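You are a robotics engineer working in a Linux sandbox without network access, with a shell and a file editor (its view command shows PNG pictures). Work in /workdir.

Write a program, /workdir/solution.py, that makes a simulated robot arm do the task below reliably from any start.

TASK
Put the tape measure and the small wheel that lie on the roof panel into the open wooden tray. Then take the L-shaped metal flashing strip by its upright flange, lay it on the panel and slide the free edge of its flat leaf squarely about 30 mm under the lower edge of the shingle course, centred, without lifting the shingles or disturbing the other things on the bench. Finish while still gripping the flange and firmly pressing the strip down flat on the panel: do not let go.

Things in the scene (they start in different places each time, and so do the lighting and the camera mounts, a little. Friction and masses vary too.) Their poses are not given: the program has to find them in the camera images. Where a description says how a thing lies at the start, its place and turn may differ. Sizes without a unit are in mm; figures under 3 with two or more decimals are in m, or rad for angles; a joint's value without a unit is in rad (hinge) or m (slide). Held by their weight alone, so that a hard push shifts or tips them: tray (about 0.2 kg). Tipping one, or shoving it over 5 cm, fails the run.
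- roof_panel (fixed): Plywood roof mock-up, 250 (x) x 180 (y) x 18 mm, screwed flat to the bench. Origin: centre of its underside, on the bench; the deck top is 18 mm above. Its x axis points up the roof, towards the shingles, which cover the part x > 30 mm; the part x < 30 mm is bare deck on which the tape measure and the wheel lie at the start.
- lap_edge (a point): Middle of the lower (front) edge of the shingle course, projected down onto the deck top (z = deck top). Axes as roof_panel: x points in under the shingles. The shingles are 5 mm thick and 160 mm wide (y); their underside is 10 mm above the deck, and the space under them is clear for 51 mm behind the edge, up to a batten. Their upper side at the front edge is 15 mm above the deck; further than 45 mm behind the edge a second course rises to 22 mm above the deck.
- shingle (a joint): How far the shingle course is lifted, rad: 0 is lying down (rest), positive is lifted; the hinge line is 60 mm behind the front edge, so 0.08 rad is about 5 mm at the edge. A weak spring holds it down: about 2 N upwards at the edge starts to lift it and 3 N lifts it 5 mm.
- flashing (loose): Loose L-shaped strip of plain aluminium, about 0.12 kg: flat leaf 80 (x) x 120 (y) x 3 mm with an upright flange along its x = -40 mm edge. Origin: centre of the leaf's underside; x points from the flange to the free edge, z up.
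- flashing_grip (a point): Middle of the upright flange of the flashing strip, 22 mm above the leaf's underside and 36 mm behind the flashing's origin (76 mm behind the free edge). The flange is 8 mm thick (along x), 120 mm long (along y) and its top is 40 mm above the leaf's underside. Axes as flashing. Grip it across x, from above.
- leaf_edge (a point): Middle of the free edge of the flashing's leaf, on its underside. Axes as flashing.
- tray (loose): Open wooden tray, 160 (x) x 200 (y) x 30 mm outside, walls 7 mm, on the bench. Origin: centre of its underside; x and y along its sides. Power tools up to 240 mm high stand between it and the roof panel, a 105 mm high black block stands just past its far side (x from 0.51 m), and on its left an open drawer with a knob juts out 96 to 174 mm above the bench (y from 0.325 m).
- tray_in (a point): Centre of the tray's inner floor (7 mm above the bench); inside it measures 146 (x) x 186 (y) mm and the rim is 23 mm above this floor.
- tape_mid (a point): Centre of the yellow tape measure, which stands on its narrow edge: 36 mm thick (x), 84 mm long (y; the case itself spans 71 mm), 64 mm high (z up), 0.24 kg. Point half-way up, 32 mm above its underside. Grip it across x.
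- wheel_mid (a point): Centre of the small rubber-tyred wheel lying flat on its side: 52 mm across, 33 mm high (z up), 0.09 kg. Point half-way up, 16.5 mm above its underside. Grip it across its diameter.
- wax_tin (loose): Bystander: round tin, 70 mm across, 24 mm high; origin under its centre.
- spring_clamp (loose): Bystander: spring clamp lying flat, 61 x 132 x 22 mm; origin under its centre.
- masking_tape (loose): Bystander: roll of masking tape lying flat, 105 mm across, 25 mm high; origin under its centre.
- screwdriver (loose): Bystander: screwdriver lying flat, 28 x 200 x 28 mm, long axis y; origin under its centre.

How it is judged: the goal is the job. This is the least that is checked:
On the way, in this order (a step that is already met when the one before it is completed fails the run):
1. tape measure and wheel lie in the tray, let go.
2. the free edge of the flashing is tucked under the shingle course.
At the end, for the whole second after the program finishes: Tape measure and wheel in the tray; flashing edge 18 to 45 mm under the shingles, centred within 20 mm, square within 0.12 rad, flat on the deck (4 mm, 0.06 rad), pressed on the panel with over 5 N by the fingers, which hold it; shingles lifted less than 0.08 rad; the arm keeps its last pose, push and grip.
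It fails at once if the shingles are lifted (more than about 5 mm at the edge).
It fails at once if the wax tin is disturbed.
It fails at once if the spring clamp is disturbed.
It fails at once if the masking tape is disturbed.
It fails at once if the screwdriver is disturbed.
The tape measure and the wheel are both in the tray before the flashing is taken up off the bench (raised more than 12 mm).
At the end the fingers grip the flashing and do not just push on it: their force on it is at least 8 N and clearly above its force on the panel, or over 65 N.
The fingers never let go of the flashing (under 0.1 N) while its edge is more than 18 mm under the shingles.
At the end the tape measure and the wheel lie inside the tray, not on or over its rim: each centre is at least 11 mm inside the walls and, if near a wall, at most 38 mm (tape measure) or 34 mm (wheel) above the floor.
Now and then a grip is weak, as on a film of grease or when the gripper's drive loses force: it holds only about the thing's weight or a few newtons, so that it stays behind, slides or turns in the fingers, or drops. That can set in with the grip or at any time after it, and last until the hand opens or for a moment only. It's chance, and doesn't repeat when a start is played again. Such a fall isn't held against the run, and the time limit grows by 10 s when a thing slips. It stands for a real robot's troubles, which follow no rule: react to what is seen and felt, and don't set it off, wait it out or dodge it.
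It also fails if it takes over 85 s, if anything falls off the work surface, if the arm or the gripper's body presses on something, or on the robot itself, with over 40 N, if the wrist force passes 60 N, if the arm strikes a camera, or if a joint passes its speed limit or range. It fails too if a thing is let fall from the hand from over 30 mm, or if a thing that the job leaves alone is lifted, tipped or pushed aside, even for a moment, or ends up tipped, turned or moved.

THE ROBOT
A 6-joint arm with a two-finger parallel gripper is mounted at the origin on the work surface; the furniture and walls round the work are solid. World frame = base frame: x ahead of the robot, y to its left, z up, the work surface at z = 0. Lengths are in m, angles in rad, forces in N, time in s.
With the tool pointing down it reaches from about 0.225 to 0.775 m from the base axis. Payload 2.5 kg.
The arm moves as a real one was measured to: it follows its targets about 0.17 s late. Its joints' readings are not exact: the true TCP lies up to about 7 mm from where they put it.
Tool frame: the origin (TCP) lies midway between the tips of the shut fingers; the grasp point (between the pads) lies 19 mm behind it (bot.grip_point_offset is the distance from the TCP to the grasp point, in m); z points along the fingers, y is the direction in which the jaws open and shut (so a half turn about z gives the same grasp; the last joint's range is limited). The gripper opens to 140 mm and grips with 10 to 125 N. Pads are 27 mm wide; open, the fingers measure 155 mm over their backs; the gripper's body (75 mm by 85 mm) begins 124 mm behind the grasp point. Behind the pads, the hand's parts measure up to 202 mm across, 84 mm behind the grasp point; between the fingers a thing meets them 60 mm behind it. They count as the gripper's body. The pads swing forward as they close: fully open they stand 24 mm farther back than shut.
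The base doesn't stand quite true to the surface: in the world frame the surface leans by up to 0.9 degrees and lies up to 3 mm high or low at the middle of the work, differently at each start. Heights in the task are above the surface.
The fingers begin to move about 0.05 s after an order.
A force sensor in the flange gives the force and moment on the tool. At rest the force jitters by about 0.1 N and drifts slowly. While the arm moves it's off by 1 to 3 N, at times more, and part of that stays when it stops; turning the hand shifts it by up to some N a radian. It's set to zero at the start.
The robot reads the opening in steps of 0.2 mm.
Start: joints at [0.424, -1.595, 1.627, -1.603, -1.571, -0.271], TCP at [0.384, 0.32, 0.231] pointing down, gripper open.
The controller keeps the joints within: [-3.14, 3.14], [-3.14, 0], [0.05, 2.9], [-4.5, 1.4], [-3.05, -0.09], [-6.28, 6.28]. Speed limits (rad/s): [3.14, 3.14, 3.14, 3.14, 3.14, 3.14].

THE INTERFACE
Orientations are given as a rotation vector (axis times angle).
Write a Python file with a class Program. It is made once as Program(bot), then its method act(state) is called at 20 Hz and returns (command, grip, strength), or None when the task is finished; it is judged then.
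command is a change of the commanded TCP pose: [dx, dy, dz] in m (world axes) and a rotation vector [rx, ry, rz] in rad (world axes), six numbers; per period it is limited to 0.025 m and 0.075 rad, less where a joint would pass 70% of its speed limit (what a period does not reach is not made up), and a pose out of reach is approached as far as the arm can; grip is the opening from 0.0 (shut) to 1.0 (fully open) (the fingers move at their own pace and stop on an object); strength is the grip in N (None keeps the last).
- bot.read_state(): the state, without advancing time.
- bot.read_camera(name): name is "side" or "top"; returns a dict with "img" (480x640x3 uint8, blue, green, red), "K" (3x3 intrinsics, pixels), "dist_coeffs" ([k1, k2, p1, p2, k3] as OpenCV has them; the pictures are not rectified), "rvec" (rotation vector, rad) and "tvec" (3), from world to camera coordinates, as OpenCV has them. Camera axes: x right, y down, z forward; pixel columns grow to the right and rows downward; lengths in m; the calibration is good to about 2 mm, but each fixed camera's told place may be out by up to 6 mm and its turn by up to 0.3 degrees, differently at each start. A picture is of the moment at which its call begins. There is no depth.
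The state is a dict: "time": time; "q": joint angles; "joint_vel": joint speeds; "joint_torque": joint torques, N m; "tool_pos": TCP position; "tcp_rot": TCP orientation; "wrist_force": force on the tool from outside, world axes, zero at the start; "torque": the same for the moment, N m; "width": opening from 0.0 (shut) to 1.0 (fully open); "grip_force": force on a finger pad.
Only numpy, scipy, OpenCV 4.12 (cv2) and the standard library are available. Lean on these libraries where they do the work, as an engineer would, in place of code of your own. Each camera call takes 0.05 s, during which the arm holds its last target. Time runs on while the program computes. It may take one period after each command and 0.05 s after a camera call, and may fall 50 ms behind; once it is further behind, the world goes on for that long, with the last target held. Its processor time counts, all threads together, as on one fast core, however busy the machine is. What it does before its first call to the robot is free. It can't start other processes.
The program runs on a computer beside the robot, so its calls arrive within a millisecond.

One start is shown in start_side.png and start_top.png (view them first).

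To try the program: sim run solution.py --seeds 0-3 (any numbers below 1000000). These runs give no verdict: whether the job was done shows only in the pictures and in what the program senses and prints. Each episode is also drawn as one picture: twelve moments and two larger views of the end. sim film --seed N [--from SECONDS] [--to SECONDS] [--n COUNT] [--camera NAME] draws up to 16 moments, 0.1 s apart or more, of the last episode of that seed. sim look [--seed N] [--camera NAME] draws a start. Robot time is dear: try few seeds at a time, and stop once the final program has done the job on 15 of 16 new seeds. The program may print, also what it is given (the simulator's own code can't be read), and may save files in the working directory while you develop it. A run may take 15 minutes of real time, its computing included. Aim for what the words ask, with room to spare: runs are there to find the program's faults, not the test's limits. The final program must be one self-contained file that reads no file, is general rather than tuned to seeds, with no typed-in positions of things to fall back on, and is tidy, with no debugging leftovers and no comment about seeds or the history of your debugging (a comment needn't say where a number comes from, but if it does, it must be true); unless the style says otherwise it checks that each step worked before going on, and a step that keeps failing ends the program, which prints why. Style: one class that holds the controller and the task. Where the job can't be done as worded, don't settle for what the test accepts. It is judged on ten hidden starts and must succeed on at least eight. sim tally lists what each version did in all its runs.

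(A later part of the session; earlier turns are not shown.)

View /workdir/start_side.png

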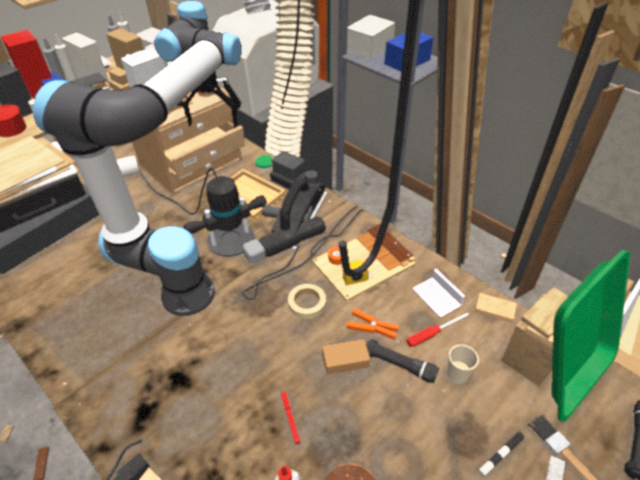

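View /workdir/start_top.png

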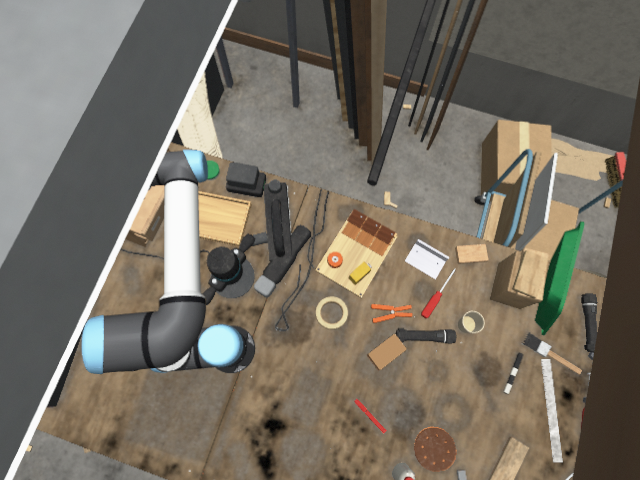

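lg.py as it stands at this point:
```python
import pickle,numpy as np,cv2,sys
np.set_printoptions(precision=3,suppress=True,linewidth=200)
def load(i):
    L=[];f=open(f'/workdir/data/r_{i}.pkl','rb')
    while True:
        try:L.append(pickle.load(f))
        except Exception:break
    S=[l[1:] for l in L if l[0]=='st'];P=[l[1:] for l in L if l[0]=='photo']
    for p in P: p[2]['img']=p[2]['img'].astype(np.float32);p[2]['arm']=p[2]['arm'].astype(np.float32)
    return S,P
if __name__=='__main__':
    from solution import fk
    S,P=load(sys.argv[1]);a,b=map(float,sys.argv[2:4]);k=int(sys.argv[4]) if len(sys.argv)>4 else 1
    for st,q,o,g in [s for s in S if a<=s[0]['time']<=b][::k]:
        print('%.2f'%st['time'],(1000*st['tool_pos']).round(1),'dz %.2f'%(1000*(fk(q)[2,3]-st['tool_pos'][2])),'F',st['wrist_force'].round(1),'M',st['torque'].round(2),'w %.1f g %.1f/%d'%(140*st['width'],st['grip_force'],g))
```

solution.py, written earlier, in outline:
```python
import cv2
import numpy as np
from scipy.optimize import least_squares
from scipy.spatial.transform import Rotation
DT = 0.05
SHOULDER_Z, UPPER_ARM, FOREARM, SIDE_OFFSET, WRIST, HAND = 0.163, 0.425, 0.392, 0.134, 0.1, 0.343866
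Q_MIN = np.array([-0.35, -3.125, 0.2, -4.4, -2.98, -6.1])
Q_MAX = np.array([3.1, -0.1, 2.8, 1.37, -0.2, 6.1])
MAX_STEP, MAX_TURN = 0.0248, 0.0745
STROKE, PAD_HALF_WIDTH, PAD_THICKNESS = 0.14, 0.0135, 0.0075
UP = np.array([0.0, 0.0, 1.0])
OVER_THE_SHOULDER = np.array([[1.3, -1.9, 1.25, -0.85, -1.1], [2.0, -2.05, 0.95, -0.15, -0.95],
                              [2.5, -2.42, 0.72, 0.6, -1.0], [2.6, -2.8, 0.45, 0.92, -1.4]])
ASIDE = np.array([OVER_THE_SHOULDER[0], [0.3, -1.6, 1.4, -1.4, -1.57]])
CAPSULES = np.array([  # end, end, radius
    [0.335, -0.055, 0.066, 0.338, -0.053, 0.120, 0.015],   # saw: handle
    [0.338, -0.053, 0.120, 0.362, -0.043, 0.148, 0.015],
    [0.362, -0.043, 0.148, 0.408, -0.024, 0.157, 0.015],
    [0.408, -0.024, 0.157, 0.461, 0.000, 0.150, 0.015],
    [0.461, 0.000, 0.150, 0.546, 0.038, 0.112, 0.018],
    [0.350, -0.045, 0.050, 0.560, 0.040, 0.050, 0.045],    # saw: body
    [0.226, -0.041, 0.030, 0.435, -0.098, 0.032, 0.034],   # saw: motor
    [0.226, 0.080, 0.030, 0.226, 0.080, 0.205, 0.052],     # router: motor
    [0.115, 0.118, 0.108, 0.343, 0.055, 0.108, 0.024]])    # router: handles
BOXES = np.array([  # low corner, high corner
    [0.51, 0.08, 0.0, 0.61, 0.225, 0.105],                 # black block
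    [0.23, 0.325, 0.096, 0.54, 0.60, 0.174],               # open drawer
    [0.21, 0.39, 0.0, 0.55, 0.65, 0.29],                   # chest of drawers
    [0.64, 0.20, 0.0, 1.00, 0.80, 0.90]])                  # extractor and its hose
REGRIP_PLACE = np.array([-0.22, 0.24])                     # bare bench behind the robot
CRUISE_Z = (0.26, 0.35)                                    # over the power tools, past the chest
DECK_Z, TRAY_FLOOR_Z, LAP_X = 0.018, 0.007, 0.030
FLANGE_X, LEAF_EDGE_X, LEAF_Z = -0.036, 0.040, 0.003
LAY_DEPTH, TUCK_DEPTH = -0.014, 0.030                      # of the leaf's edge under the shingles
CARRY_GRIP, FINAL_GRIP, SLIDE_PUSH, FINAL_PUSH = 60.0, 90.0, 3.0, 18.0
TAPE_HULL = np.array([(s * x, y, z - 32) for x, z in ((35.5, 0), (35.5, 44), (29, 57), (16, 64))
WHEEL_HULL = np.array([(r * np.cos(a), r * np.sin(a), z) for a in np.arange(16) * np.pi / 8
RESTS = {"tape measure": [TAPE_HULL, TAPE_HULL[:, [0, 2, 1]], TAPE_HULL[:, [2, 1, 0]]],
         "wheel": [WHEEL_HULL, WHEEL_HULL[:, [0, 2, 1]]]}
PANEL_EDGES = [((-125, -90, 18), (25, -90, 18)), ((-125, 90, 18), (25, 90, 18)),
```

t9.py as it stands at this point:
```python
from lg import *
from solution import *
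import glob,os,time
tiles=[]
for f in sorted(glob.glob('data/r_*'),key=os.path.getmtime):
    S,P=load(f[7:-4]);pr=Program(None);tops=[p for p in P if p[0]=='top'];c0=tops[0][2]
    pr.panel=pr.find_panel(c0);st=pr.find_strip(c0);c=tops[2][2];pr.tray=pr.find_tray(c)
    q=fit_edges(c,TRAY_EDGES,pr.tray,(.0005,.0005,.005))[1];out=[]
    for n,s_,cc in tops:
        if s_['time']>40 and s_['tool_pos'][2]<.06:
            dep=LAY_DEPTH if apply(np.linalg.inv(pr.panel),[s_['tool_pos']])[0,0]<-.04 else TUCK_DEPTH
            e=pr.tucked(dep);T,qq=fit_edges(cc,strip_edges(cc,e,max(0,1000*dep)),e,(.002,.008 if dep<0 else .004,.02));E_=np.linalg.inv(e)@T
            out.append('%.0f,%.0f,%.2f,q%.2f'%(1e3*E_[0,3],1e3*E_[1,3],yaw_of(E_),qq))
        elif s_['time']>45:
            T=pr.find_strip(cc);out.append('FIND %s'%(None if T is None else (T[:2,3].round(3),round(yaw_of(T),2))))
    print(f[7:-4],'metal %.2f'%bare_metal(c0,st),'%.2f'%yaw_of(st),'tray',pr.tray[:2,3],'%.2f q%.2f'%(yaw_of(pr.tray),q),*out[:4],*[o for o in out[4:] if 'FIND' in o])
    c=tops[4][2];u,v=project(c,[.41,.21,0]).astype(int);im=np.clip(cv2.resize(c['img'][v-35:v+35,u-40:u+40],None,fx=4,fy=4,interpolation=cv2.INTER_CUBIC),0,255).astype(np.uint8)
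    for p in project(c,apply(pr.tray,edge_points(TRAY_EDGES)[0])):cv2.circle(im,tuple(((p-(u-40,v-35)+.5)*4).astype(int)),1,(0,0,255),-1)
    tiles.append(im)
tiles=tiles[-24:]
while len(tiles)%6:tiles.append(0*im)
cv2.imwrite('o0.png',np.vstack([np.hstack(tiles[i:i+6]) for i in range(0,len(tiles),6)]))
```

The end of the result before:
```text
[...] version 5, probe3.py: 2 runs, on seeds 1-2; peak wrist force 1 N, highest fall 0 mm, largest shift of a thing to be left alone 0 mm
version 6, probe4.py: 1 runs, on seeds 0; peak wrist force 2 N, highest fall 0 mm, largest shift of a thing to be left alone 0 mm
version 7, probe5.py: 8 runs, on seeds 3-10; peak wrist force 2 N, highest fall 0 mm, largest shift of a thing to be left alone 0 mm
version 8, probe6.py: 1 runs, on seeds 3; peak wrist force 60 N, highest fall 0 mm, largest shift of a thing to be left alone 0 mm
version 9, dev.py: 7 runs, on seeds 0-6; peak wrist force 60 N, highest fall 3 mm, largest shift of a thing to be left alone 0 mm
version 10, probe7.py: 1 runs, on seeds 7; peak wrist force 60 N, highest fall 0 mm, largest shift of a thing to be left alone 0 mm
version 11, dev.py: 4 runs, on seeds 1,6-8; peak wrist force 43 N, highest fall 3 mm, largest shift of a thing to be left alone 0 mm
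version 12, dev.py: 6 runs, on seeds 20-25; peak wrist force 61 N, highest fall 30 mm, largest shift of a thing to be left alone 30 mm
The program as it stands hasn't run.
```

```bash
cd /workdir && sed -n 620,1079p solution.py
```

```bash
cd /workdir && sed -i "s/out.append('FIND %s'%(None if T is None else (T\[:2,3\].round(3),round(yaw_of(T),2))))/out.append('FIND '+str(None if T is None else (T[:2,3].round(3),round(yaw_of(T),2))))/" t9.py && OMP_NUM_THREADS=1 python3 t9.py
```

```text
    def carry(self, goal, can_turn_back):
        """Take the thing in hand to the goal posture; False if it fell or had to be put back."""
        home = self.q

        def trouble():
            return self.lost() or (self.weak() and can_turn_back())

        lifted = yield from self.travel(*column(home, 0.02, 0.045), speed=0.15, blend=0.3, stop=trouble)
        if lifted and (yield from self.travel(*route(self.q, goal), stop=trouble)):
            yield from self.settle()
            if not self.lost():
                return True
        if not self.lost():
            self.say("the grip went weak; putting the thing back")
            height = max(0.004, fk(self.q)[2, 3] - fk(home)[2, 3])
            low = min(height, 0.03)
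            if (yield from self.travel(*column(home, min(height, 0.1), low), speed=0.2, stop=self.lost)):
                yield from self.touch_down(max(0.0, low - 0.008), min(low, 0.008))
        if self.lost():
            self.say("the thing slipped out of the fingers")
        yield from self.open_to(self.held_width + 0.022)
        return False

    # ------------------------------------------------------------ seeing
    def photo(self, name):
        cam = dict(self.bot.read_camera(name))
        cam["img"], cam["R"] = cam["img"].astype(np.float32), cv2.Rodrigues(cam["rvec"])[0]
        if name == "side":
            cam["tvec"] = cam["tvec"] + cam["R"] @ self.side_shift
        cam["arm"] = arm_mask(cam, self.bot.read_state()["q"], self.width())
        return cam

    def align_side_camera(self, T, segments):
        """Shift the side camera so that it sees a thing where the top camera does."""
        seen, quality = fit_edges(self.empty[1], segments, T, (0.007, 0.007, 0.01))
        if quality < 0.3:
            raise RuntimeError("the side camera does not confirm what the top camera sees")
        self.side_shift = seen[:3, 3] - T[:3, 3]

    def measure_offset(self):
        """The arm's reading of the fingertips minus where the cameras see them, or None."""
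        cams, T = (self.photo("top"), self.photo("side")), fk(self.bot.read_state()["q"])
        scorers = [finger_scorer(cam, empty, T, self.width()) for cam, empty in zip(cams, self.empty)]

        def score(shifts, _):
            return scorers[0](shifts) + scorers[1](shifts) - 60 * (shifts ** 2).sum(1)

        coarse = np.transpose(grid(*[np.arange(-6, 7) * 0.004] * 3))
        shift, _ = climb(score, coarse[score(coarse, 0).argmax()], [0.002] * 3, 4)
        return -shift if min(s(shift[None])[0] for s in scorers) > 0.35 else None

    def calibrate(self, posture, *changes):
        """Show the fingertips to both cameras, in changed postures if they are not seen well."""
        self.opening = 0.08
        yield from self.travel(*route(self.q, posture))
        for change in (None, *changes):
            if change is not None:
                yield from self.travel(posture + change)
            yield from self.settle()
            offset = self.measure_offset()
            if offset is not None:
                return offset
        raise RuntimeError("the cameras cannot make out the fingertips")

    def search(self, finder, *postures):
        """Look from one posture after another until the finder sees what it is after, else None."""
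        for posture in postures:
            yield from self.travel(*route(self.q, np.r_[posture[:5], self.q[5]]))
            yield from self.wait(0.1)
            found = finder(self.photo("top"))
            if found is not None:
                return found
        return None

    def find_panel(self, top):
        _, green, red = cv2.split(top["img"] + 1)
        brown = np.clip((red - green) / red, 0, 0.35) * (red > 40)
        shingles = find_rectangle(top, brown, 0.035, (0.095, 0.16), BENCH[..., 0] > 0.1)
        guesses = [shingles @ pose(0, 0, 0, turn) @ pose(-0.0775, 0, 0) for turn in (0, np.pi)]
        panel, _ = max((fit_edges(top, PANEL_EDGES, g, (0.006, 0.006, 0.06)) for g in guesses), key=lambda f: f[1])
        panel, quality = fit_edges(top, PANEL_EDGES, panel)
        if quality < 0.4:
            raise RuntimeError("the roof panel was not found")
        return panel

    def find_tray(self, top):
        on_the_left = (BENCH[..., 0] > 0.15) & (BENCH[..., 0] < 0.62) & (BENCH[..., 1] > 0) & (BENCH[..., 1] < 0.42)
        blue, _, red = cv2.split(cv2.blur(top["img"], (3, 3)))
        hidden = (red - blue < 14) | (top["arm"] > 0)       # grey things in front tell nothing either way
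        pixels = project(top, vec(*BENCH[on_the_left].T, 0.02))[None]
        bench, wood = np.percentile(sample(red, pixels)[sample(np.float32(hidden), pixels) == 0], (20, 90))
        evidence = np.clip(2 * (red - bench) / (wood - bench) - 1, -1, 1) * ~hidden
        tray = find_rectangle(top, evidence, 0.02, (0.16, 0.2), on_the_left)
        tray, quality = fit_edges(top, TRAY_EDGES, tray, (0.002, 0.002, 0.04))
        if quality < 0.3:
            raise RuntimeError("the tray was not found")
        return tray

    def find_strip(self, top):
        """Pose of the flashing if it lies on its leaf, else None."""
        allowed = BENCH[..., 0] < 0.6
        for _ in range(3):
            spot = find_rectangle(top, top["img"][..., 0], 0.005, (0.08, 0.12), allowed)
            spot[2, 3] = self.support_height(spot[:3, 3])
            guesses = [spot, spot @ pose(0, 0, 0, np.pi)]
            fits = [fit_edges(top, strip_edges(top, g), g) for g in guesses]
            strip, _ = max(fits, key=lambda f: f[1] + 0.5 * bare_metal(top, f[0]))
            strip, quality = fit_edges(top, strip_edges(top, strip), strip)
            if quality > 0.36 and bare_metal(top, strip) > 0.75:
                return strip
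            allowed = allowed & (np.linalg.norm(BENCH - spot[:2, 3], axis=-1) > 0.08)
        return None

    def find_items(self, top):
        """For each item, the pose of its centre and the hull of the way it rests; None if one is hidden."""
        items = {}
        for name, hulls in RESTS.items():
            outline = colour_blob(top, name)
            if outline is None or top["arm"][outline[:, 0, 1], outline[:, 0, 0]].any():
                return None
            floor = self.support_height(on_plane(top, cv2.minAreaRect(outline)[0], 0.035))
            fits = [fit_blob(top, outline, hull, floor - hull[:, 2].min()) for hull in hulls]
            best = np.argmin([misfit * (1 if i else 0.6) for i, (_, misfit) in enumerate(fits)])
            items[name] = fits[best][0], hulls[best]
        return items

    def support_height(self, point):
        x, y, _ = apply(np.linalg.inv(self.panel), [point])[0]
        if abs(x) < 0.125 and abs(y) < 0.09:
            return DECK_Z + 0.015 * (x > LAP_X) + 0.007 * (x > LAP_X + 0.045)
        return TRAY_FLOOR_Z if self.in_tray(point) else 0.0

    def in_tray(self, point, margin=0.0):
        if self.tray is None:
            return False
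        return (abs(apply(np.linalg.inv(self.tray), [point])[0, :2]) < TRAY_INSIDE - margin).all()

    # ------------------------------------------------------------ tape measure and wheel
    def obstacles(self, *seen):
        """The furniture and further capsules seen by the cameras, as the arm reads them."""
        return np.vstack([CAPSULES + np.r_[self.offset * UP, self.offset * UP, 0],
                          *(capsule + np.r_[self.offset, self.offset, 0] for capsule in seen)])

    def plan_item_grasp(self, T, hull, others):
        """Posture and width of the most upright, square and deep grasp that can be reached, or None."""
        is_round = hull is WHEEL_HULL
        yaw, lean, short = grid(np.radians(np.arange(-88, 89, 4)), np.radians(np.r_[-45:0:5, 0:77]),
                                np.arange(3 if is_round else 4) * 0.005)
        yaw = yaw + wrap(yaw_of(T), 0, np.pi / 2) * (not is_round)
        turn = yaw - yaw_of(T)
        width = np.ptp(vec(np.cos(turn), np.sin(turn), 0) @ hull.T, axis=1)
        skew = abs(wrap(turn, 0, np.pi / 2)) * (not is_round)
        depth = 0.012 + 0.006 * np.cos(lean) ** 2 - short
        tip_drop = depth * np.cos(lean) + PAD_HALF_WIDTH * abs(np.sin(lean))
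        lift = np.maximum(0.002, hull[:, 2].min() + 0.007 + tip_drop) + 0.3 * short
        q = ik(hand_pose(T[:3, 3] + self.offset + lift[:, None] * UP, yaw, lean, depth + pad_setback(width)))
        cost = abs(lean) + 3 * skew + 3 * width + 35 * short + 5 * np.maximum(0, Q_MIN[0] + 0.02 - q[:, 0])
        shingles = apply(self.panel, [(LAP_X, -0.08, 0.015), (LAP_X, 0.08, 0.015), (0.125, 0.08, 0.025)])
        capsules = self.obstacles(np.c_[shingles[:-1], shingles[1:], np.zeros(2)], *others)
        best = best_posture(q, np.where(skew < 0.4, cost, np.nan), 0.085, capsules, 0.021)
        return None if best is None else (nearest_roll(q[best], self.q[5]), width[best])

    def plan_item_place(self, in_hand, hull, others):
        """Posture that stands the held item on the tray's floor as level as the furniture allows."""
        yaw, lean = grid(np.radians(np.arange(0, 360, 15)), np.radians(np.arange(-45, 46, 7.5)))
        hand = hand_pose(np.zeros(3), yaw, lean)
        item = hand @ in_hand
        corners = (apply(item, hull) - item[:, None, :3, 3]) @ self.tray[:3, :3]
        upright = abs(item[:, 2, 2]) if hull is WHEEL_HULL else abs(item[:, 2, :3]).max(1)
        tilt = np.arccos(np.minimum(1, upright))
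        toppling = 0 if hull is WHEEL_HULL else 6 * np.maximum(0, tilt - 0.3)
        x, y, turn = grid(np.linspace(-0.034, 0.034, 5), np.outer((-1, 1), (0.034, 0.046, 0.058)).ravel(), range(len(yaw)))
        spots = apply(self.tray, vec(x, y, TRAY_FLOOR_Z - corners[..., 2].min(1)[turn]))
        q = ik(shifted(hand[turn], spots + self.offset - item[turn, :3, 3]), self.q[5])
        room = (TRAY_INSIDE - abs(np.c_[x, y]) - abs(corners[..., :2]).max(1)[turn]).min(1)
        for other in others:
            away = (other[:3] - spots) @ self.tray[:3, :2]
            reach = np.einsum("nkj,nj->nk", corners[turn, :, :2], away).max(1) / np.linalg.norm(away, axis=1)
            room = np.minimum(room, np.linalg.norm(away, axis=1) - reach - other[6] + 0.006)
        # The right half of the tray allows more lean, which the second item needs.
        spare_right = not any(self.in_tray(other[:3]) for other in others)
        cost = ((2 * tilt + toppling + 0.4 * abs(lean))[turn] + 0.2 * abs(q - self.q).max(1)
                + 70 * np.maximum(0, 0.016 - room) + 1.5 * spare_right * (y < 0))
        rim = apply(self.tray, TRAY_CORNERS / 1000 * (0.96, 0.96, 0.6))
        walls = np.c_[rim, np.roll(rim, 1, axis=0), np.full(4, -0.008)]
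        best = best_posture(q, np.where(room > 0, cost, np.nan), self.held_width + 0.02,
                            self.obstacles(walls, *others), 0.027)
        if best is None:
            raise RuntimeError("no free place in the tray is within reach")
        return q[best]

    def move_item(self, name, items):
        """One attempt at taking an item to the tray; True if it was set down there."""
        T, hull = items[name]
        others = [np.r_[t[:2, 3], 0, t[:3, 3], np.linalg.norm(h[:, :2], axis=1).max()]
                  for n, (t, h) in items.items() if n != name]
        plan = self.plan_item_grasp(T, hull, others)
        if plan is None:
            raise RuntimeError(f"the {name} lies out of reach")
        grasp, width = plan
        self.opening = width + 0.03
        yield from self.travel(*route(self.q, raised(grasp, 0.075)), *column(grasp, 0.05, 0.025, 0), speed=0.3)
        yield from self.settle()
        if not (yield from self.grasp(0.6 * width, width + 0.016)):
            yield from self.open_to(width + 0.03)
            return False
        place = self.plan_item_place(np.linalg.inv(fk(grasp)) @ shifted(T, self.offset), hull, others)
        start = fk(grasp)[:2, 3]
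        if not (yield from self.carry(raised(place, 0.03), lambda: np.linalg.norm(fk(self.q)[:2, 3] - start) < 0.04)):
            return False
        if (yield from self.touch_down(0.02, 0.026)):
            self.bench_z = self.offset[2] + np.clip(fk(self.q)[2, 3] - fk(place)[2, 3], -0.012, 0.012)
        yield from self.open_to(self.held_width + 0.022)
        yield from self.wait(0.15)
        return True

    def clear_panel(self, top):
        """Take the items to the tray, the left one first as the hand leans over its place."""
        items = self.find_items(top)
        if items is None:
            raise RuntimeError("the tape measure or the wheel was not found")
        show = nearest_roll(ik(hand_pose(self.panel[:3, 3] + (0, 0.045, 0.13), -0.35, 0.75)), self.q[5])
        self.offset = yield from self.calibrate(show, (0.08, 0, 0, 0, 0, 0), (0, -0.05, 0, 0, -0.15, 0.5))
        self.bench_z = self.offset[2]
        lookout = ik(hand_pose(self.panel[:3, 3] + (0.085, 0.03, 0.17), -0.35, 0.75))
        self.tray = self.find_tray(self.photo("top"))
        for attempt in range(7):
            pending = [name for name, (T, hull) in items.items()
                       if not self.in_tray(T[:3, 3], hull[:, 1].max() - 0.005)]
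            if not pending:
                self.say("the tape measure and the wheel are in the tray")
                return
            name = max(pending, key=lambda n: items[n][0][1, 3])
            if attempt == 6:
                raise RuntimeError(f"the {name} could not be put in the tray")
            done = (yield from self.move_item(name, items)) and len(pending) == 1
            items = yield from self.search(self.find_items, *([] if done else [lookout]), *ASIDE)
            if items is None:
                raise RuntimeError(f"the {name} is nowhere to be seen")

    # ------------------------------------------------------------ flashing
    def tucked(self, depth):
        """Pose of the flashing on the deck with its edge depth under the shingles."""
        return self.panel @ pose(LAP_X + depth - LEAF_EDGE_X, 0, DECK_Z)

    def tuck_postures(self, grips):
        """Where grips put the arm on laying the flashing; NaN if the slide, with some room, is out of reach."""
        lay, *limits = (ik(shifted(self.tucked(depth) @ pose(0, aside, 0), self.offset) @ grips)
                        for depth, aside in ((LAY_DEPTH, 0), (LAY_DEPTH, -0.007), (TUCK_DEPTH, -0.007)))
        return np.where(np.isnan(sum(limits)), np.nan, lay)

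    def plan_tuck_grip(self, strip=None):
        """Place along the flange and lean that suit the slide, and the flashing where it lies if given."""
        along, lean = grid(np.arange(0.01, 0.046, 0.005), np.radians(np.arange(0, 66.0)))
        grips, cost = flange_grip(along, lean), lean + 6 * along
        if strip is not None:
            here = ik(shifted(strip, self.offset) @ grips)
            cost = np.where(clearance(here, 0.04, self.obstacles()) > 0.02, cost, np.nan)
        best = best_posture(self.tuck_postures(grips), cost, 0.01, self.obstacles(), 0.03)
        return None if best is None else (along[best], lean[best])

    def plan_strip_grasp(self, strip, backwards):
        """Place along the flange and lean of the most upright and central grip within reach, or None."""
        along, lean = grid(np.arange(-0.035, 0.036, 0.005), np.radians(np.arange(-55, 55.1, 0.5)))
        q = ik(strip @ flange_grip(along, lean), backwards=backwards)
        cost = (abs(lean) + 15 * abs(along) + 30 * np.maximum(0, Q_MIN[1] + 0.02 - q[:, 1])
                + 3 * np.maximum(0, 0.33 - q[:, 2]))
        best = best_posture(q, cost, 0.04, self.obstacles())
        return None if best is None else (along[best], lean[best])

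    def plan_regrip_place(self, grip, tuck_grip):
        """Pose of the flashing on the bare bench in which both grips can be reached."""
        strips = pose(*REGRIP_PLACE, self.bench_z, np.radians(np.arange(0, 360, 5))) @ pose(-FLANGE_X, 0, 0)
        before, after = ik(strips @ grip), ik(strips @ tuck_grip)
        cost = abs(after - self.tuck_postures(tuck_grip))[:, 1:5].sum(1) + 3 * np.maximum(0, before[:, 2] - 2.5)
        best = best_posture(after, cost, 0.03)
        if best is None:
            raise RuntimeError("there is no place to grip the flashing anew")
        return strips[best]

    def clamp_flange(self, quick, slow):
        """With the flange between the open fingers, feel for the leaf and grip; True if that worked."""
        for _ in range(2):
            if not (yield from self.touch_down(quick, slow, 0.008)):
                self.say("the fingertip did not find the leaf")
                return False
            opening = self.opening
            yield from self.rise(0.001)
            if (yield from self.grasp(0.004, 0.012)):
                return True
            yield from self.open_to(opening)
            yield from self.rise(0.002)
            quick, slow = 0.0, 0.008
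        return False

    def pick_strip(self, strip, plan, wary):
        """Grip the flashing where it lies, as planned or else as it can be reached.

        Returns the grip's place along the flange, its lean and the hand's half turn, or None.
        """
        backwards, offset = False, self.offset
        plan = plan or self.plan_strip_grasp(shifted(strip, offset), False)
        if plan is None and self.plan_strip_grasp(strip, True):
            if self.back_offset is None:
                flange = apply(strip, [(FLANGE_X, 0, 0)])[0]
                show = np.array([np.arctan2(flange[1], flange[0]) + 3.35, -2.97, 0.3, 0.9, -1.57, -0.5])
                self.back_offset = yield from self.calibrate(
                    nearest_roll(show, self.q[5]), (0.08, 0, 0, 0, 0, 0), (-0.08, 0.03, 0, 0, 0, 0.4))
            backwards, offset = True, self.back_offset
            plan = self.plan_strip_grasp(shifted(strip, offset), True)
        if plan is None:
            raise RuntimeError("the flashing lies out of reach")
        target = ik(shifted(strip, offset) @ flange_grip(*plan), backwards=backwards)
        grasp = nearest_roll(target, self.q[5])
        # Far from where the fingertips were calibrated, the jaws open wider.
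        far = not backwards and np.linalg.norm(strip[:2, 3] - self.panel[:2, 3]) > 0.2
        self.opening, quick = 0.06 if far else 0.027, 0.04 if wary else 0.0
        yield from self.travel(*route(self.q, raised(grasp, 0.075)))
        yield from self.travel(*column(grasp, 0.05, 0.012 + quick), speed=0.15, blend=0.3)
        if not (yield from self.clamp_flange(quick, 0.036 if far else 0.022)):
            return None
        return *plan, grasp[5] - target[5]

    def regrip(self, along, lean, half_turn):
        """Stand the flashing on the bare bench and take it with the lean that the slide needs."""
        plan = self.plan_tuck_grip()
        if plan is None:
            raise RuntimeError("the shingles are out of reach")
        turn = pose(0, 0, 0, half_turn)
        grip = flange_grip(along, lean) @ turn
        strip = self.plan_regrip_place(grip, flange_grip(*plan) @ turn)
        place = ik(strip @ grip, np.clip(self.q[5], -2, 2))
        if not (yield from self.carry(raised(place, 0.055), lambda: self.q[1] < -2.55)):
            return None
        touched = yield from self.touch_down(0.03, 0.05)
        yield from self.open_to(0.03)
        if not touched:
            self.say("no bench was felt under the flashing")
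            return None
        strip = shifted(strip, (fk(self.q)[2, 3] - fk(place)[2, 3]) * UP)
        swing = flange_grip(*np.linspace((along, lean), plan, 6).T, np.array([0.009] * 5 + [0.005])) @ turn
        yield from self.travel(raised(self.q, 0.009), speed=0.05, blend=0.15)
        yield from self.travel(*ik(strip @ swing, self.q[5]), blend=0.3)
        return (*plan, half_turn) if (yield from self.clamp_flange(0.0, 0.05)) else None

    def strip_error(self, depth):
        """Pose of the flashing on the deck relative to tucked(depth), or None if it is not seen there."""
        yield from self.settle()
        top, expected = self.photo("top"), self.tucked(depth)
        edges = strip_edges(top, expected, max(0, 1000 * depth))
        strip, quality = fit_edges(top, edges, expected, (0.002, 0.008 if depth < 0 else 0.004, 0.02))
        return np.linalg.inv(expected) @ strip if quality > 0.33 else None

    def bed_strip(self, planned):
        """Loose the flashing so that it lies flat on the deck, and grip it again near the planned TCP place.

        Returns its pose relative to tucked(LAY_DEPTH), or None if it does not lie or hold as it should.
        """
        yield from self.open_to(0.02)
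        yield from self.rise(0.001)
        error = yield from self.strip_error(LAY_DEPTH)
        if error is not None:
            # The arm has little reach to spare on the right, so the grip moves left with the flashing.
            to_strip = np.clip(error[1, 3] - (fk(self.q)[:3, 3] - planned) @ self.panel[:3, 1], 0, 0.03)
            if to_strip > 0.002:
                yield from self.travel(ik(shifted(fk(self.q), to_strip * self.panel[:3, 1]), self.q[5]), speed=0.05, blend=0.15)
        if not (yield from self.clamp_flange(0.0, fk(self.q)[2, 3] - planned[2] + 0.012)):
            return None
        if abs(fk(self.q)[2, 3] - planned[2]) > 0.011:
            return None
        return (yield from self.strip_error(LAY_DEPTH))

    def push_step(self, push):
        """The change of height that brings the push on the deck nearer to push."""
        return np.clip(1e-5 * (self.force()[2] - push), -0.00015, 0.0004)

    def slide(self, goal):
        """Move the hand level to the goal pose with the flashing lightly on the deck; False if it cannot."""
        start = fk(self.q)
        turn = Rotation.from_matrix(goal[:3, :3] @ start[:3, :3].T).as_rotvec()
        way, height = (goal - start)[:3, 3] * (1, 1, 0), 0.0
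        count = int(max(np.linalg.norm(way), 0.1 * np.linalg.norm(turn)) / (0.025 * DT)) + 2
        for share in np.linspace(0, 1, count)[1:]:
            height += self.push_step(SLIDE_PUSH)
            T = shifted(start, share * way + height * UP)
            T[:3, :3] = Rotation.from_rotvec(share * turn).as_matrix() @ start[:3, :3]
            q = ik(T, self.q[5])
            if np.isnan(q[0]) or (self.force() @ way < -12 * np.linalg.norm(way)):
                return False
            yield from self.step(q)
        return True

    def slide_under(self, error):
        """Square the flashing, slide it under the shingles and check where it ends up."""
        grip = np.linalg.inv(self.tucked(LAY_DEPTH) @ error) @ fk(self.q)
        if not (yield from self.slide(self.tucked(LAY_DEPTH / 2) @ grip)):
            return False
        for _ in range(3):
            if not (yield from self.slide(self.tucked(TUCK_DEPTH) @ grip)):
                return False
            error = yield from self.strip_error(TUCK_DEPTH)
            if error is None or abs(yaw_of(error)) > 0.09:
                return False
            deep, aside = error[:2, 3]
            if abs(deep) < 0.005 and abs(aside) < 0.009:
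                self.say(f"the edge is {1000 * (TUCK_DEPTH + deep):.0f} mm under the shingles, "
                         f"{1000 * abs(aside):.0f} mm off centre, {abs(yaw_of(error)):.2f} rad off square")
                return True
            grip = pose(-deep, -aside, 0) @ grip
        return False

    def press(self):
        """Tighten the grip and press the flashing down; True once grip and push hold steady."""
        self.strength, steady = FINAL_GRIP, 0
        for _ in range(80):
            yield from self.rise(self.push_step(FINAL_PUSH))
            if self.weak():
                return False
            steady = steady + 1 if abs(self.force()[2] - FINAL_PUSH) < 2.5 else 0
            if steady == 6:
                self.say(f"pressing with {self.force()[2]:.0f} N, gripping with {self.state['grip_force']:.0f} N")
                return True
        return False

    def tuck(self, along, lean, half_turn):
        """Lay the held flashing on the deck, slide it under the shingles and press; False if it must be fetched anew."""
        grip = flange_grip(along, lean) @ pose(0, 0, 0, half_turn)
        lay, start = ik(shifted(self.tucked(LAY_DEPTH), self.offset) @ grip, np.clip(self.q[5], -2, 2)), self.q[0]
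        if not (yield from self.carry(raised(lay, 0.04), lambda: abs(self.q[0] - start) < 0.15)):
            return False
        yield from self.touch_down(0.03, 0.02)
        for _ in range(3):
            error = yield from self.bed_strip(fk(lay)[:3, 3])
            if error is None:
                self.say("the flashing does not lie on the deck as it should")
                break
            clear = fk(self.q)
            if (yield from self.slide_under(error)) and (yield from self.press()):
                return True
            self.say("the flashing is not seated firmly; drawing it back out")
            if not (yield from self.slide(clear)):
                raise RuntimeError("the flashing is stuck under the shingles")
            yield from self.settle()
        yield from self.open_to(0.03)
        return False

    def fit_flashing(self, strip):
        for attempt in range(4):
            if attempt:
                nearby = [[min(2.85, self.q[0] + 0.25), -2.9, 0.3, 0.9, -1.57]] if self.q[1] < -2.55 else []
                strip = yield from self.search(self.find_strip, *nearby, *ASIDE)
                if strip is None:
                    raise RuntimeError("the flashing is not to be seen lying on its leaf")
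            direct = self.plan_tuck_grip(strip)
            grip = yield from self.pick_strip(strip, direct, wary=attempt > 0)
            if grip and not direct:
                grip = yield from self.regrip(*grip)
            if grip and (yield from self.tuck(*grip)):
                return
        raise RuntimeError("the flashing could not be fitted")
```

```text
532874420 metal 1.00 -2.35 tray [0.421 0.209] -0.15 q0.58 -0,2,-0.01,q0.47 2,-0,-0.02,q0.47
619708588 metal 1.00 -2.97 tray [0.416 0.217] -0.14 q0.60 -0,0,0.01,q0.50 -2,-1,-0.01,q0.48
681086005 metal 1.00 3.02 tray [0.391 0.196] 0.07 q0.56
39870187 metal 1.00 -2.45 tray [0.399 0.216] -0.10 q0.56 -1,0,-0.01,q0.50 -0,-2,0.01,q0.51
763487467 metal 1.00 3.14 tray [0.403 0.236] -0.09 q0.61 0,3,-0.01,q0.45 -2,-0,-0.01,q0.48
228865194 metal 1.00 3.13 tray [0.401 0.229] 0.04 q0.58
8833773 metal 1.00 -3.01 tray [0.393 0.221] 0.01 q0.57 -2,0,-0.00,q0.49 -1,-2,0.02,q0.48
110085405 metal 1.00 3.02 tray [0.391 0.196] 0.07 q0.57 -2,5,0.02,q0.45 -2,0,-0.01,q0.50
657479666 metal 1.00 -2.77 tray [0.394 0.2  ] 0.12 q0.46 -1,1,-0.00,q0.50 -3,-0,0.03,q0.48
654629220 metal 1.00 -2.55 tray [0.422 0.222] -0.08 q0.57 0,5,0.02,q0.46 1,-3,-0.02,q0.48 1,5,0.02,q0.46 -1,0,-0.01,q0.48
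830569326 metal 1.00 3.13 tray [0.401 0.229] 0.04 q0.58 -1,3,0.00,q0.47 -0,-2,0.02,q0.45
697819618 metal 1.00 -2.99 tray [0.401 0.194] -0.03 q0.60
979618658 metal 1.00 -2.52 tray [0.411 0.176] -0.15 q0.54 0,4,-0.01,q0.45 0,5,-0.02,q0.45 1,-1,0.03,q0.45
830316572 metal 1.00 -2.95 tray [0.41  0.242] -0.02 q0.53 0,6,0.01,q0.43 1,6,-0.00,q0.43 -0,0,0.02,q0.49
45878054 metal 1.00 -2.70 tray [0.391 0.194] 0.00 q0.43 2,3,-0.01,q0.42 3,1,0.02,q0.41 -1,0,0.04,q0.44 2,0,0.02,q0.42 FIND (array([ 0.433, -0.267]), np.float64(-0.29))
369578235 metal 1.00 -2.97 tray [0.396 0.208] 0.04 q0.59 FIND (array([-0.254,  0.259]), np.float64(2.62)) -2,-11,-0.00,q0.50 -2,-11,-0.01,q0.50 -0,0,-0.01,q0.49
467996224 metal 1.00 -2.97 tray [0.433 0.181] -1.59 q0.51 -2,4,0.01,q0.46 -2,4,-0.01,q0.47 -2,1,0.02,q0.50
```

View /workdir/o0.png

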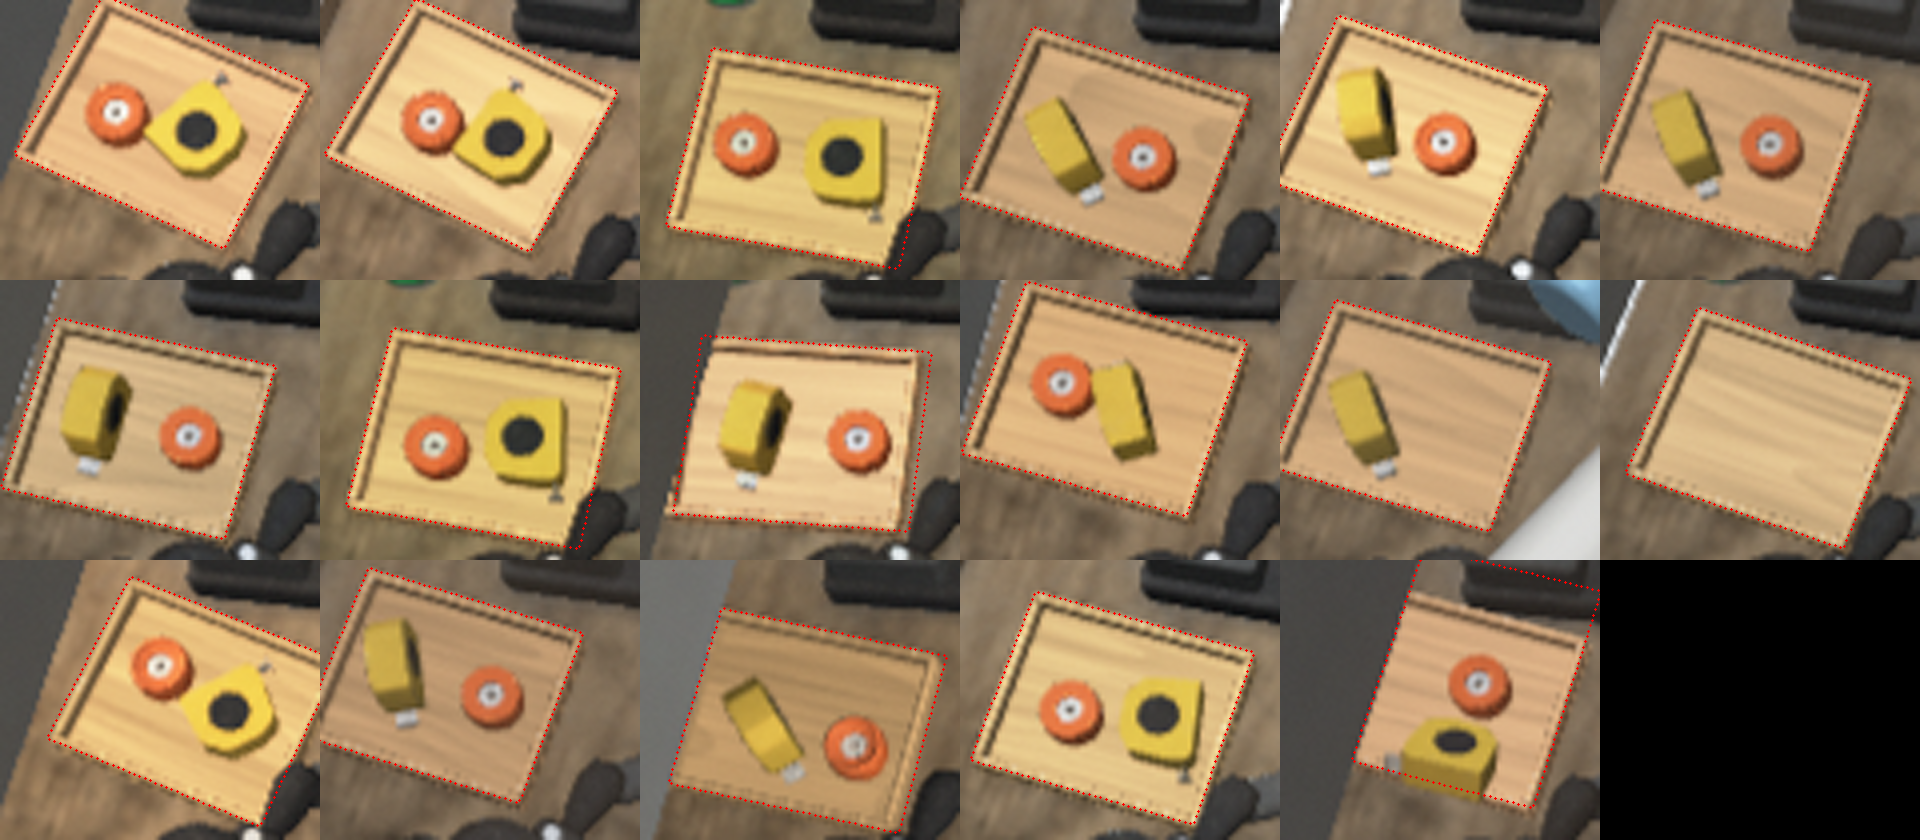

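```bash
cd /workdir && python3 - <<'E'
s=open('solution.py').read()
old=s[s.index("        hidden = (red - blue < 14)"):s.index("        if quality < 0.3:\n            raise RuntimeError(\"the tray")]
new='''        # Grey things may be in front of the tray and tell nothing either way; the black block is beside it.
        hidden = np.float32((red - blue < 14) | (top["arm"] > 0))
        block = project(top, np.transpose(grid(*BOXES[0].reshape(2, 3).T)))
        cv2.fillConvexPoly(hidden, cv2.convexHull(block.astype(np.int32)), 0)
        pixels = project(top, vec(*BENCH[on_the_left].T, 0.02))[None]
        bench, wood = np.percentile(sample(red, pixels)[sample(hidden, pixels) == 0], (25, 90))
        evidence = np.clip(2 * (red - bench) / (wood - bench) - 1, -1, 1) * (1 - hidden)
        tray = find_rectangle(top, evidence, 0.02, (0.16, 0.2), on_the_left)
        in_view = {**top, "arm": cv2.dilate(hidden, np.ones((9, 9)))}
        tray, quality = fit_edges(in_view, TRAY_EDGES, tray, (0.002, 0.002, 0.04))
'''
s=s.replace(old,new);open('solution.py','w').write(s)
E
OMP_NUM_THREADS=1 python3 t9.py | cut -c1-70
```

View /workdir/o0.png

```text
532874420 metal 1.00 -2.35 tray [0.421 0.208] -0.14 q0.58 -0,2,-0.01,q
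619708588 metal 1.00 -2.97 tray [0.417 0.217] -0.14 q0.60 -0,0,0.01,q0
681086005 metal 1.00 3.02 tray [0.391 0.196] 0.07 q0.56
39870187 metal 1.00 -2.45 tray [0.399 0.216] -0.10 q0.56 -1,0,-0.01,q0
763487467 metal 1.00 3.14 tray [0.403 0.237] -0.09 q0.61 0,3,-0.01,q0.
228865194 metal 1.00 3.13 tray [0.401 0.229] 0.04 q0.58
8833773 metal 1.00 -3.01 tray [0.393 0.221] 0.01 q0.57 -2,0,-0.00,q0.4
110085405 metal 1.00 3.02 tray [0.391 0.196] 0.07 q0.57 -2,5,0.02,q0.4
657479666 metal 1.00 -2.77 tray [0.393 0.206] 0.12 q0.42 -1,1,-0.00,q0
654629220 metal 1.00 -2.55 tray [0.422 0.22 ] -0.08 q0.57 0,5,0.02,q0.
830569326 metal 1.00 3.13 tray [0.401 0.229] 0.04 q0.58 -1,3,0.00,q0.4
697819618 metal 1.00 -2.99 tray [0.401 0.194] -0.03 q0.60
979618658 metal 1.00 -2.52 tray [0.411 0.175] -0.15 q0.54 0,4,-0.01,q0
830316572 metal 1.00 -2.95 tray [0.41  0.242] -0.02 q0.53 0,6,0.01,q0.
45878054 metal 1.00 -2.70 tray [0.391 0.199] 0.00 q0.41 2,3,-0.01,q0.4
369578235 metal 1.00 -2.97 tray [0.396 0.208] 0.05 q0.59 FIND (array([
467996224 metal 1.00 -2.97 tray [0.413 0.203] -0.02 q0.39 -2,4,0.01,q0
```

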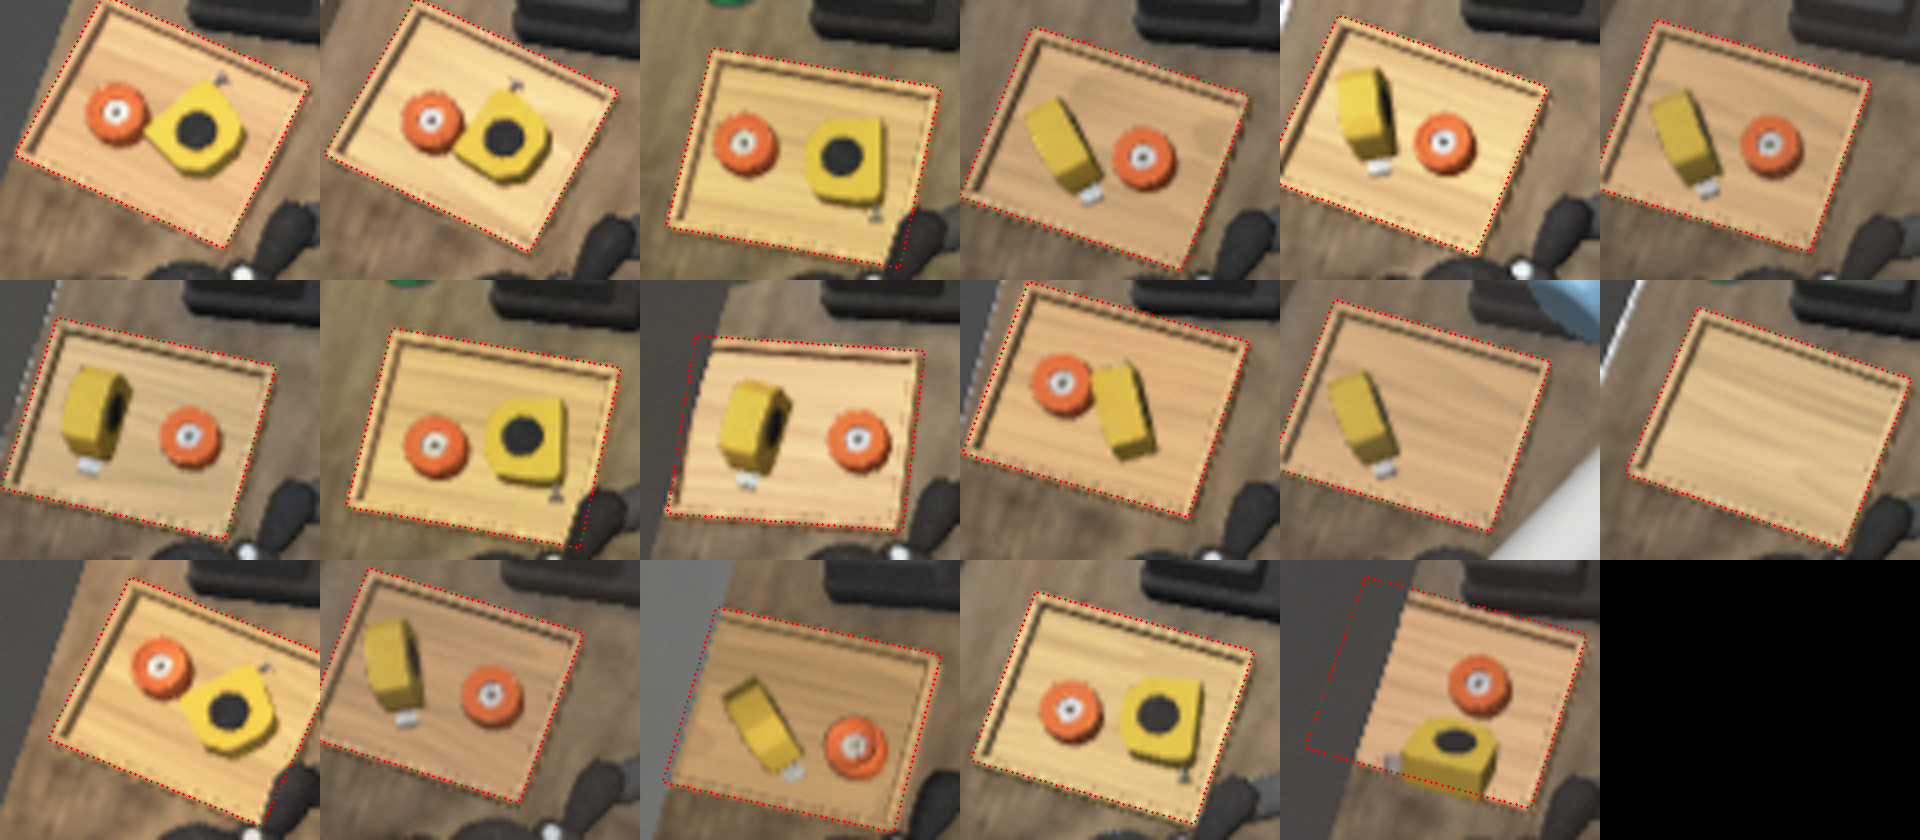

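```bash
cd /workdir && cat > t10.py <<'E'
from lg import *
from solution import *
S,P=load('467996224')
print([(p[0],round(p[1]['time'],1)) for p in P])
side=[p for p in P if p[0]=='side'][-1][2];top=[p for p in P if p[0]=='top'][4][2]
print(eye(top),eye(side))
cv2.imwrite('o1.png',cv2.resize(np.hstack([side['img'],top['img']]).astype(np.uint8),None,fx=1.5,fy=1.5))
E
python3 t10.py
```

View /workdir/o1.png

```text
[('top', 0.0), ('side', 0.0), ('top', 3.0), ('side', 3.0), ('top', 3.0), ('top', 12.8), ('top', 22.9), ('top', 27.3), ('side', 27.3), ('top', 52.9), ('top', 54.6), ('top', 56.8)]
[ 0.003 -0.245  1.591] [-0.391 -0.943  1.215]
```

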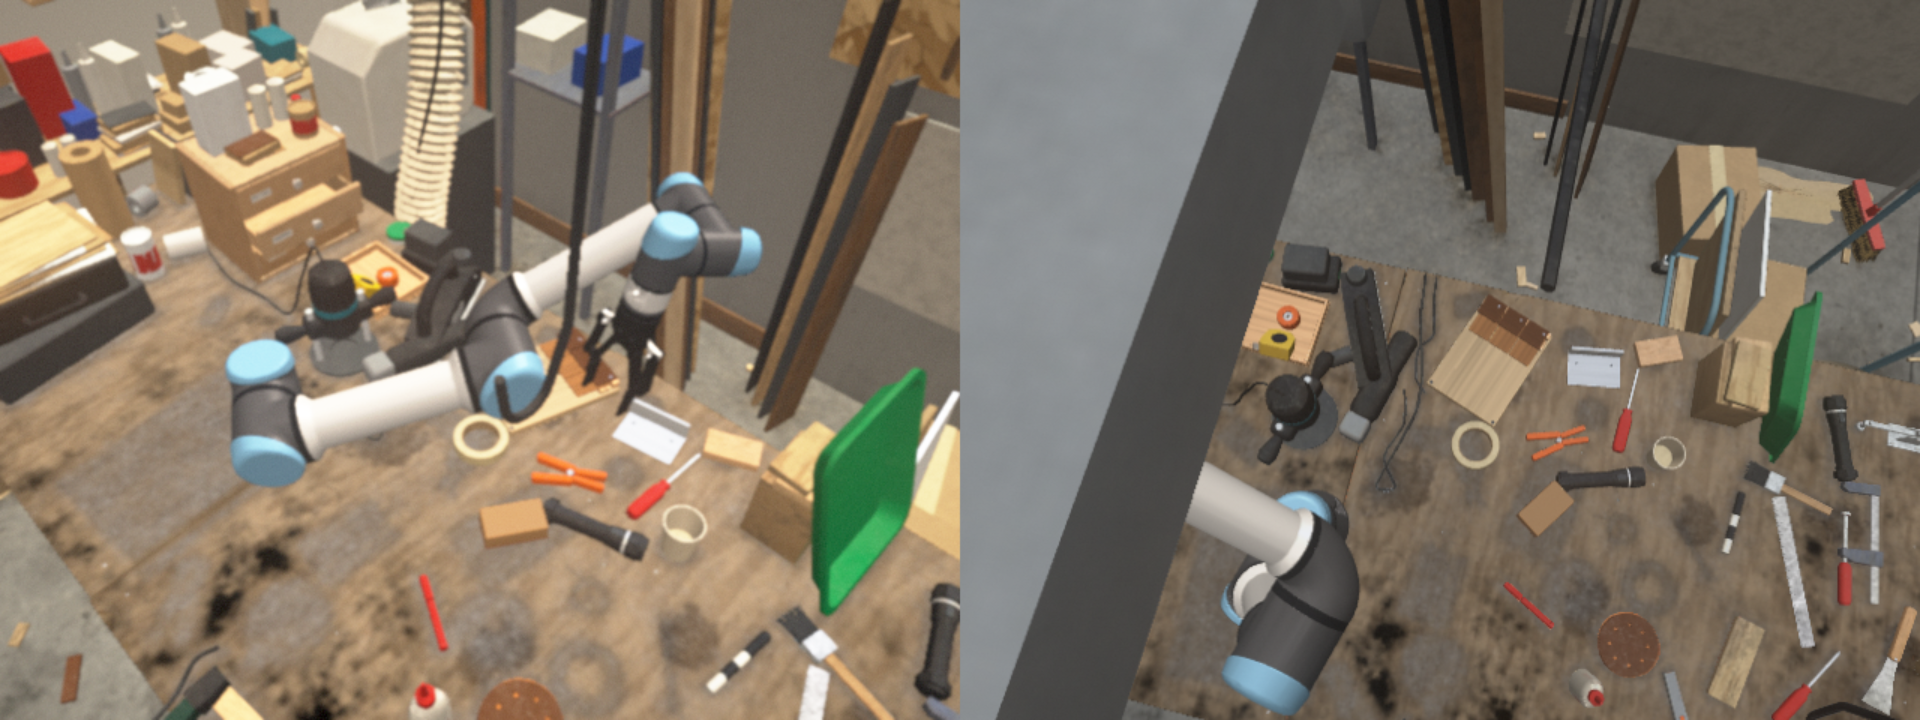

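```bash
cd /workdir && cat > t10.py <<'E'
from lg import *
from solution import *
import glob,os
for f in sorted(glob.glob('data/r_*'),key=os.path.getmtime):
    S,P=load(f[7:-4]);tops=[p for p in P if p[0]=='top'];c=tops[2][2]
    b,_,r=cv2.split(cv2.blur(c['img'],(3,3)));ys=np.arange(.15,.5,.002)
    g=sample(r-b,project(c,vec(.41,ys,.04))[None])[0]<14
    out=[]
    for k in (3,4):
        c=dict(tops[k][2]);im=c['img'].copy()
        for box in([(.3,.08),(.52,.08),(.52,.36),(.3,.36)],[(.3,-.1),(.6,-.1),(.6,-.42),(.3,-.42)]):
            cv2.fillConvexPoly(im,project(c,np.c_[box,np.full(4,.03)]).astype(np.int32),(70,70,70))
        c['img']=im
        for n in RESTS:
            o=colour_blob(c,n);out.append(None if o is None else (n,on_plane(c,cv2.minAreaRect(o)[0],.03).round(2)))
    print(f[7:-4],'beam y %.3f'%ys[g.argmax()],out)
E
OMP_NUM_THREADS=1 python3 t10.py
```

```text
532874420 beam y 0.320 [None, None, None, None]
619708588 beam y 0.380 [None, None, None, None]
681086005 beam y 0.412 [None, None, None, None]
39870187 beam y 0.418 [None, None, None, None]
763487467 beam y 0.370 [None, None, None, None]
228865194 beam y 0.460 [None, None, None, None]
8833773 beam y 0.328 [None, None, None, None]
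110085405 beam y 0.412 [None, None, None, None]
657479666 beam y 0.300 [None, None, None, None]
654629220 beam y 0.332 [None, None, None, None]
830569326 beam y 0.460 [None, None, None, None]
697819618 beam y 0.344 [None, None, None, None]
979618658 beam y 0.306 [None, None, None, None]
830316572 beam y 0.380 [None, None, None, None]
45878054 beam y 0.294 [None, None, None, None]
369578235 beam y 0.426 [None, None, None, None]
467996224 beam y 0.262 [None, None, None, None]
```

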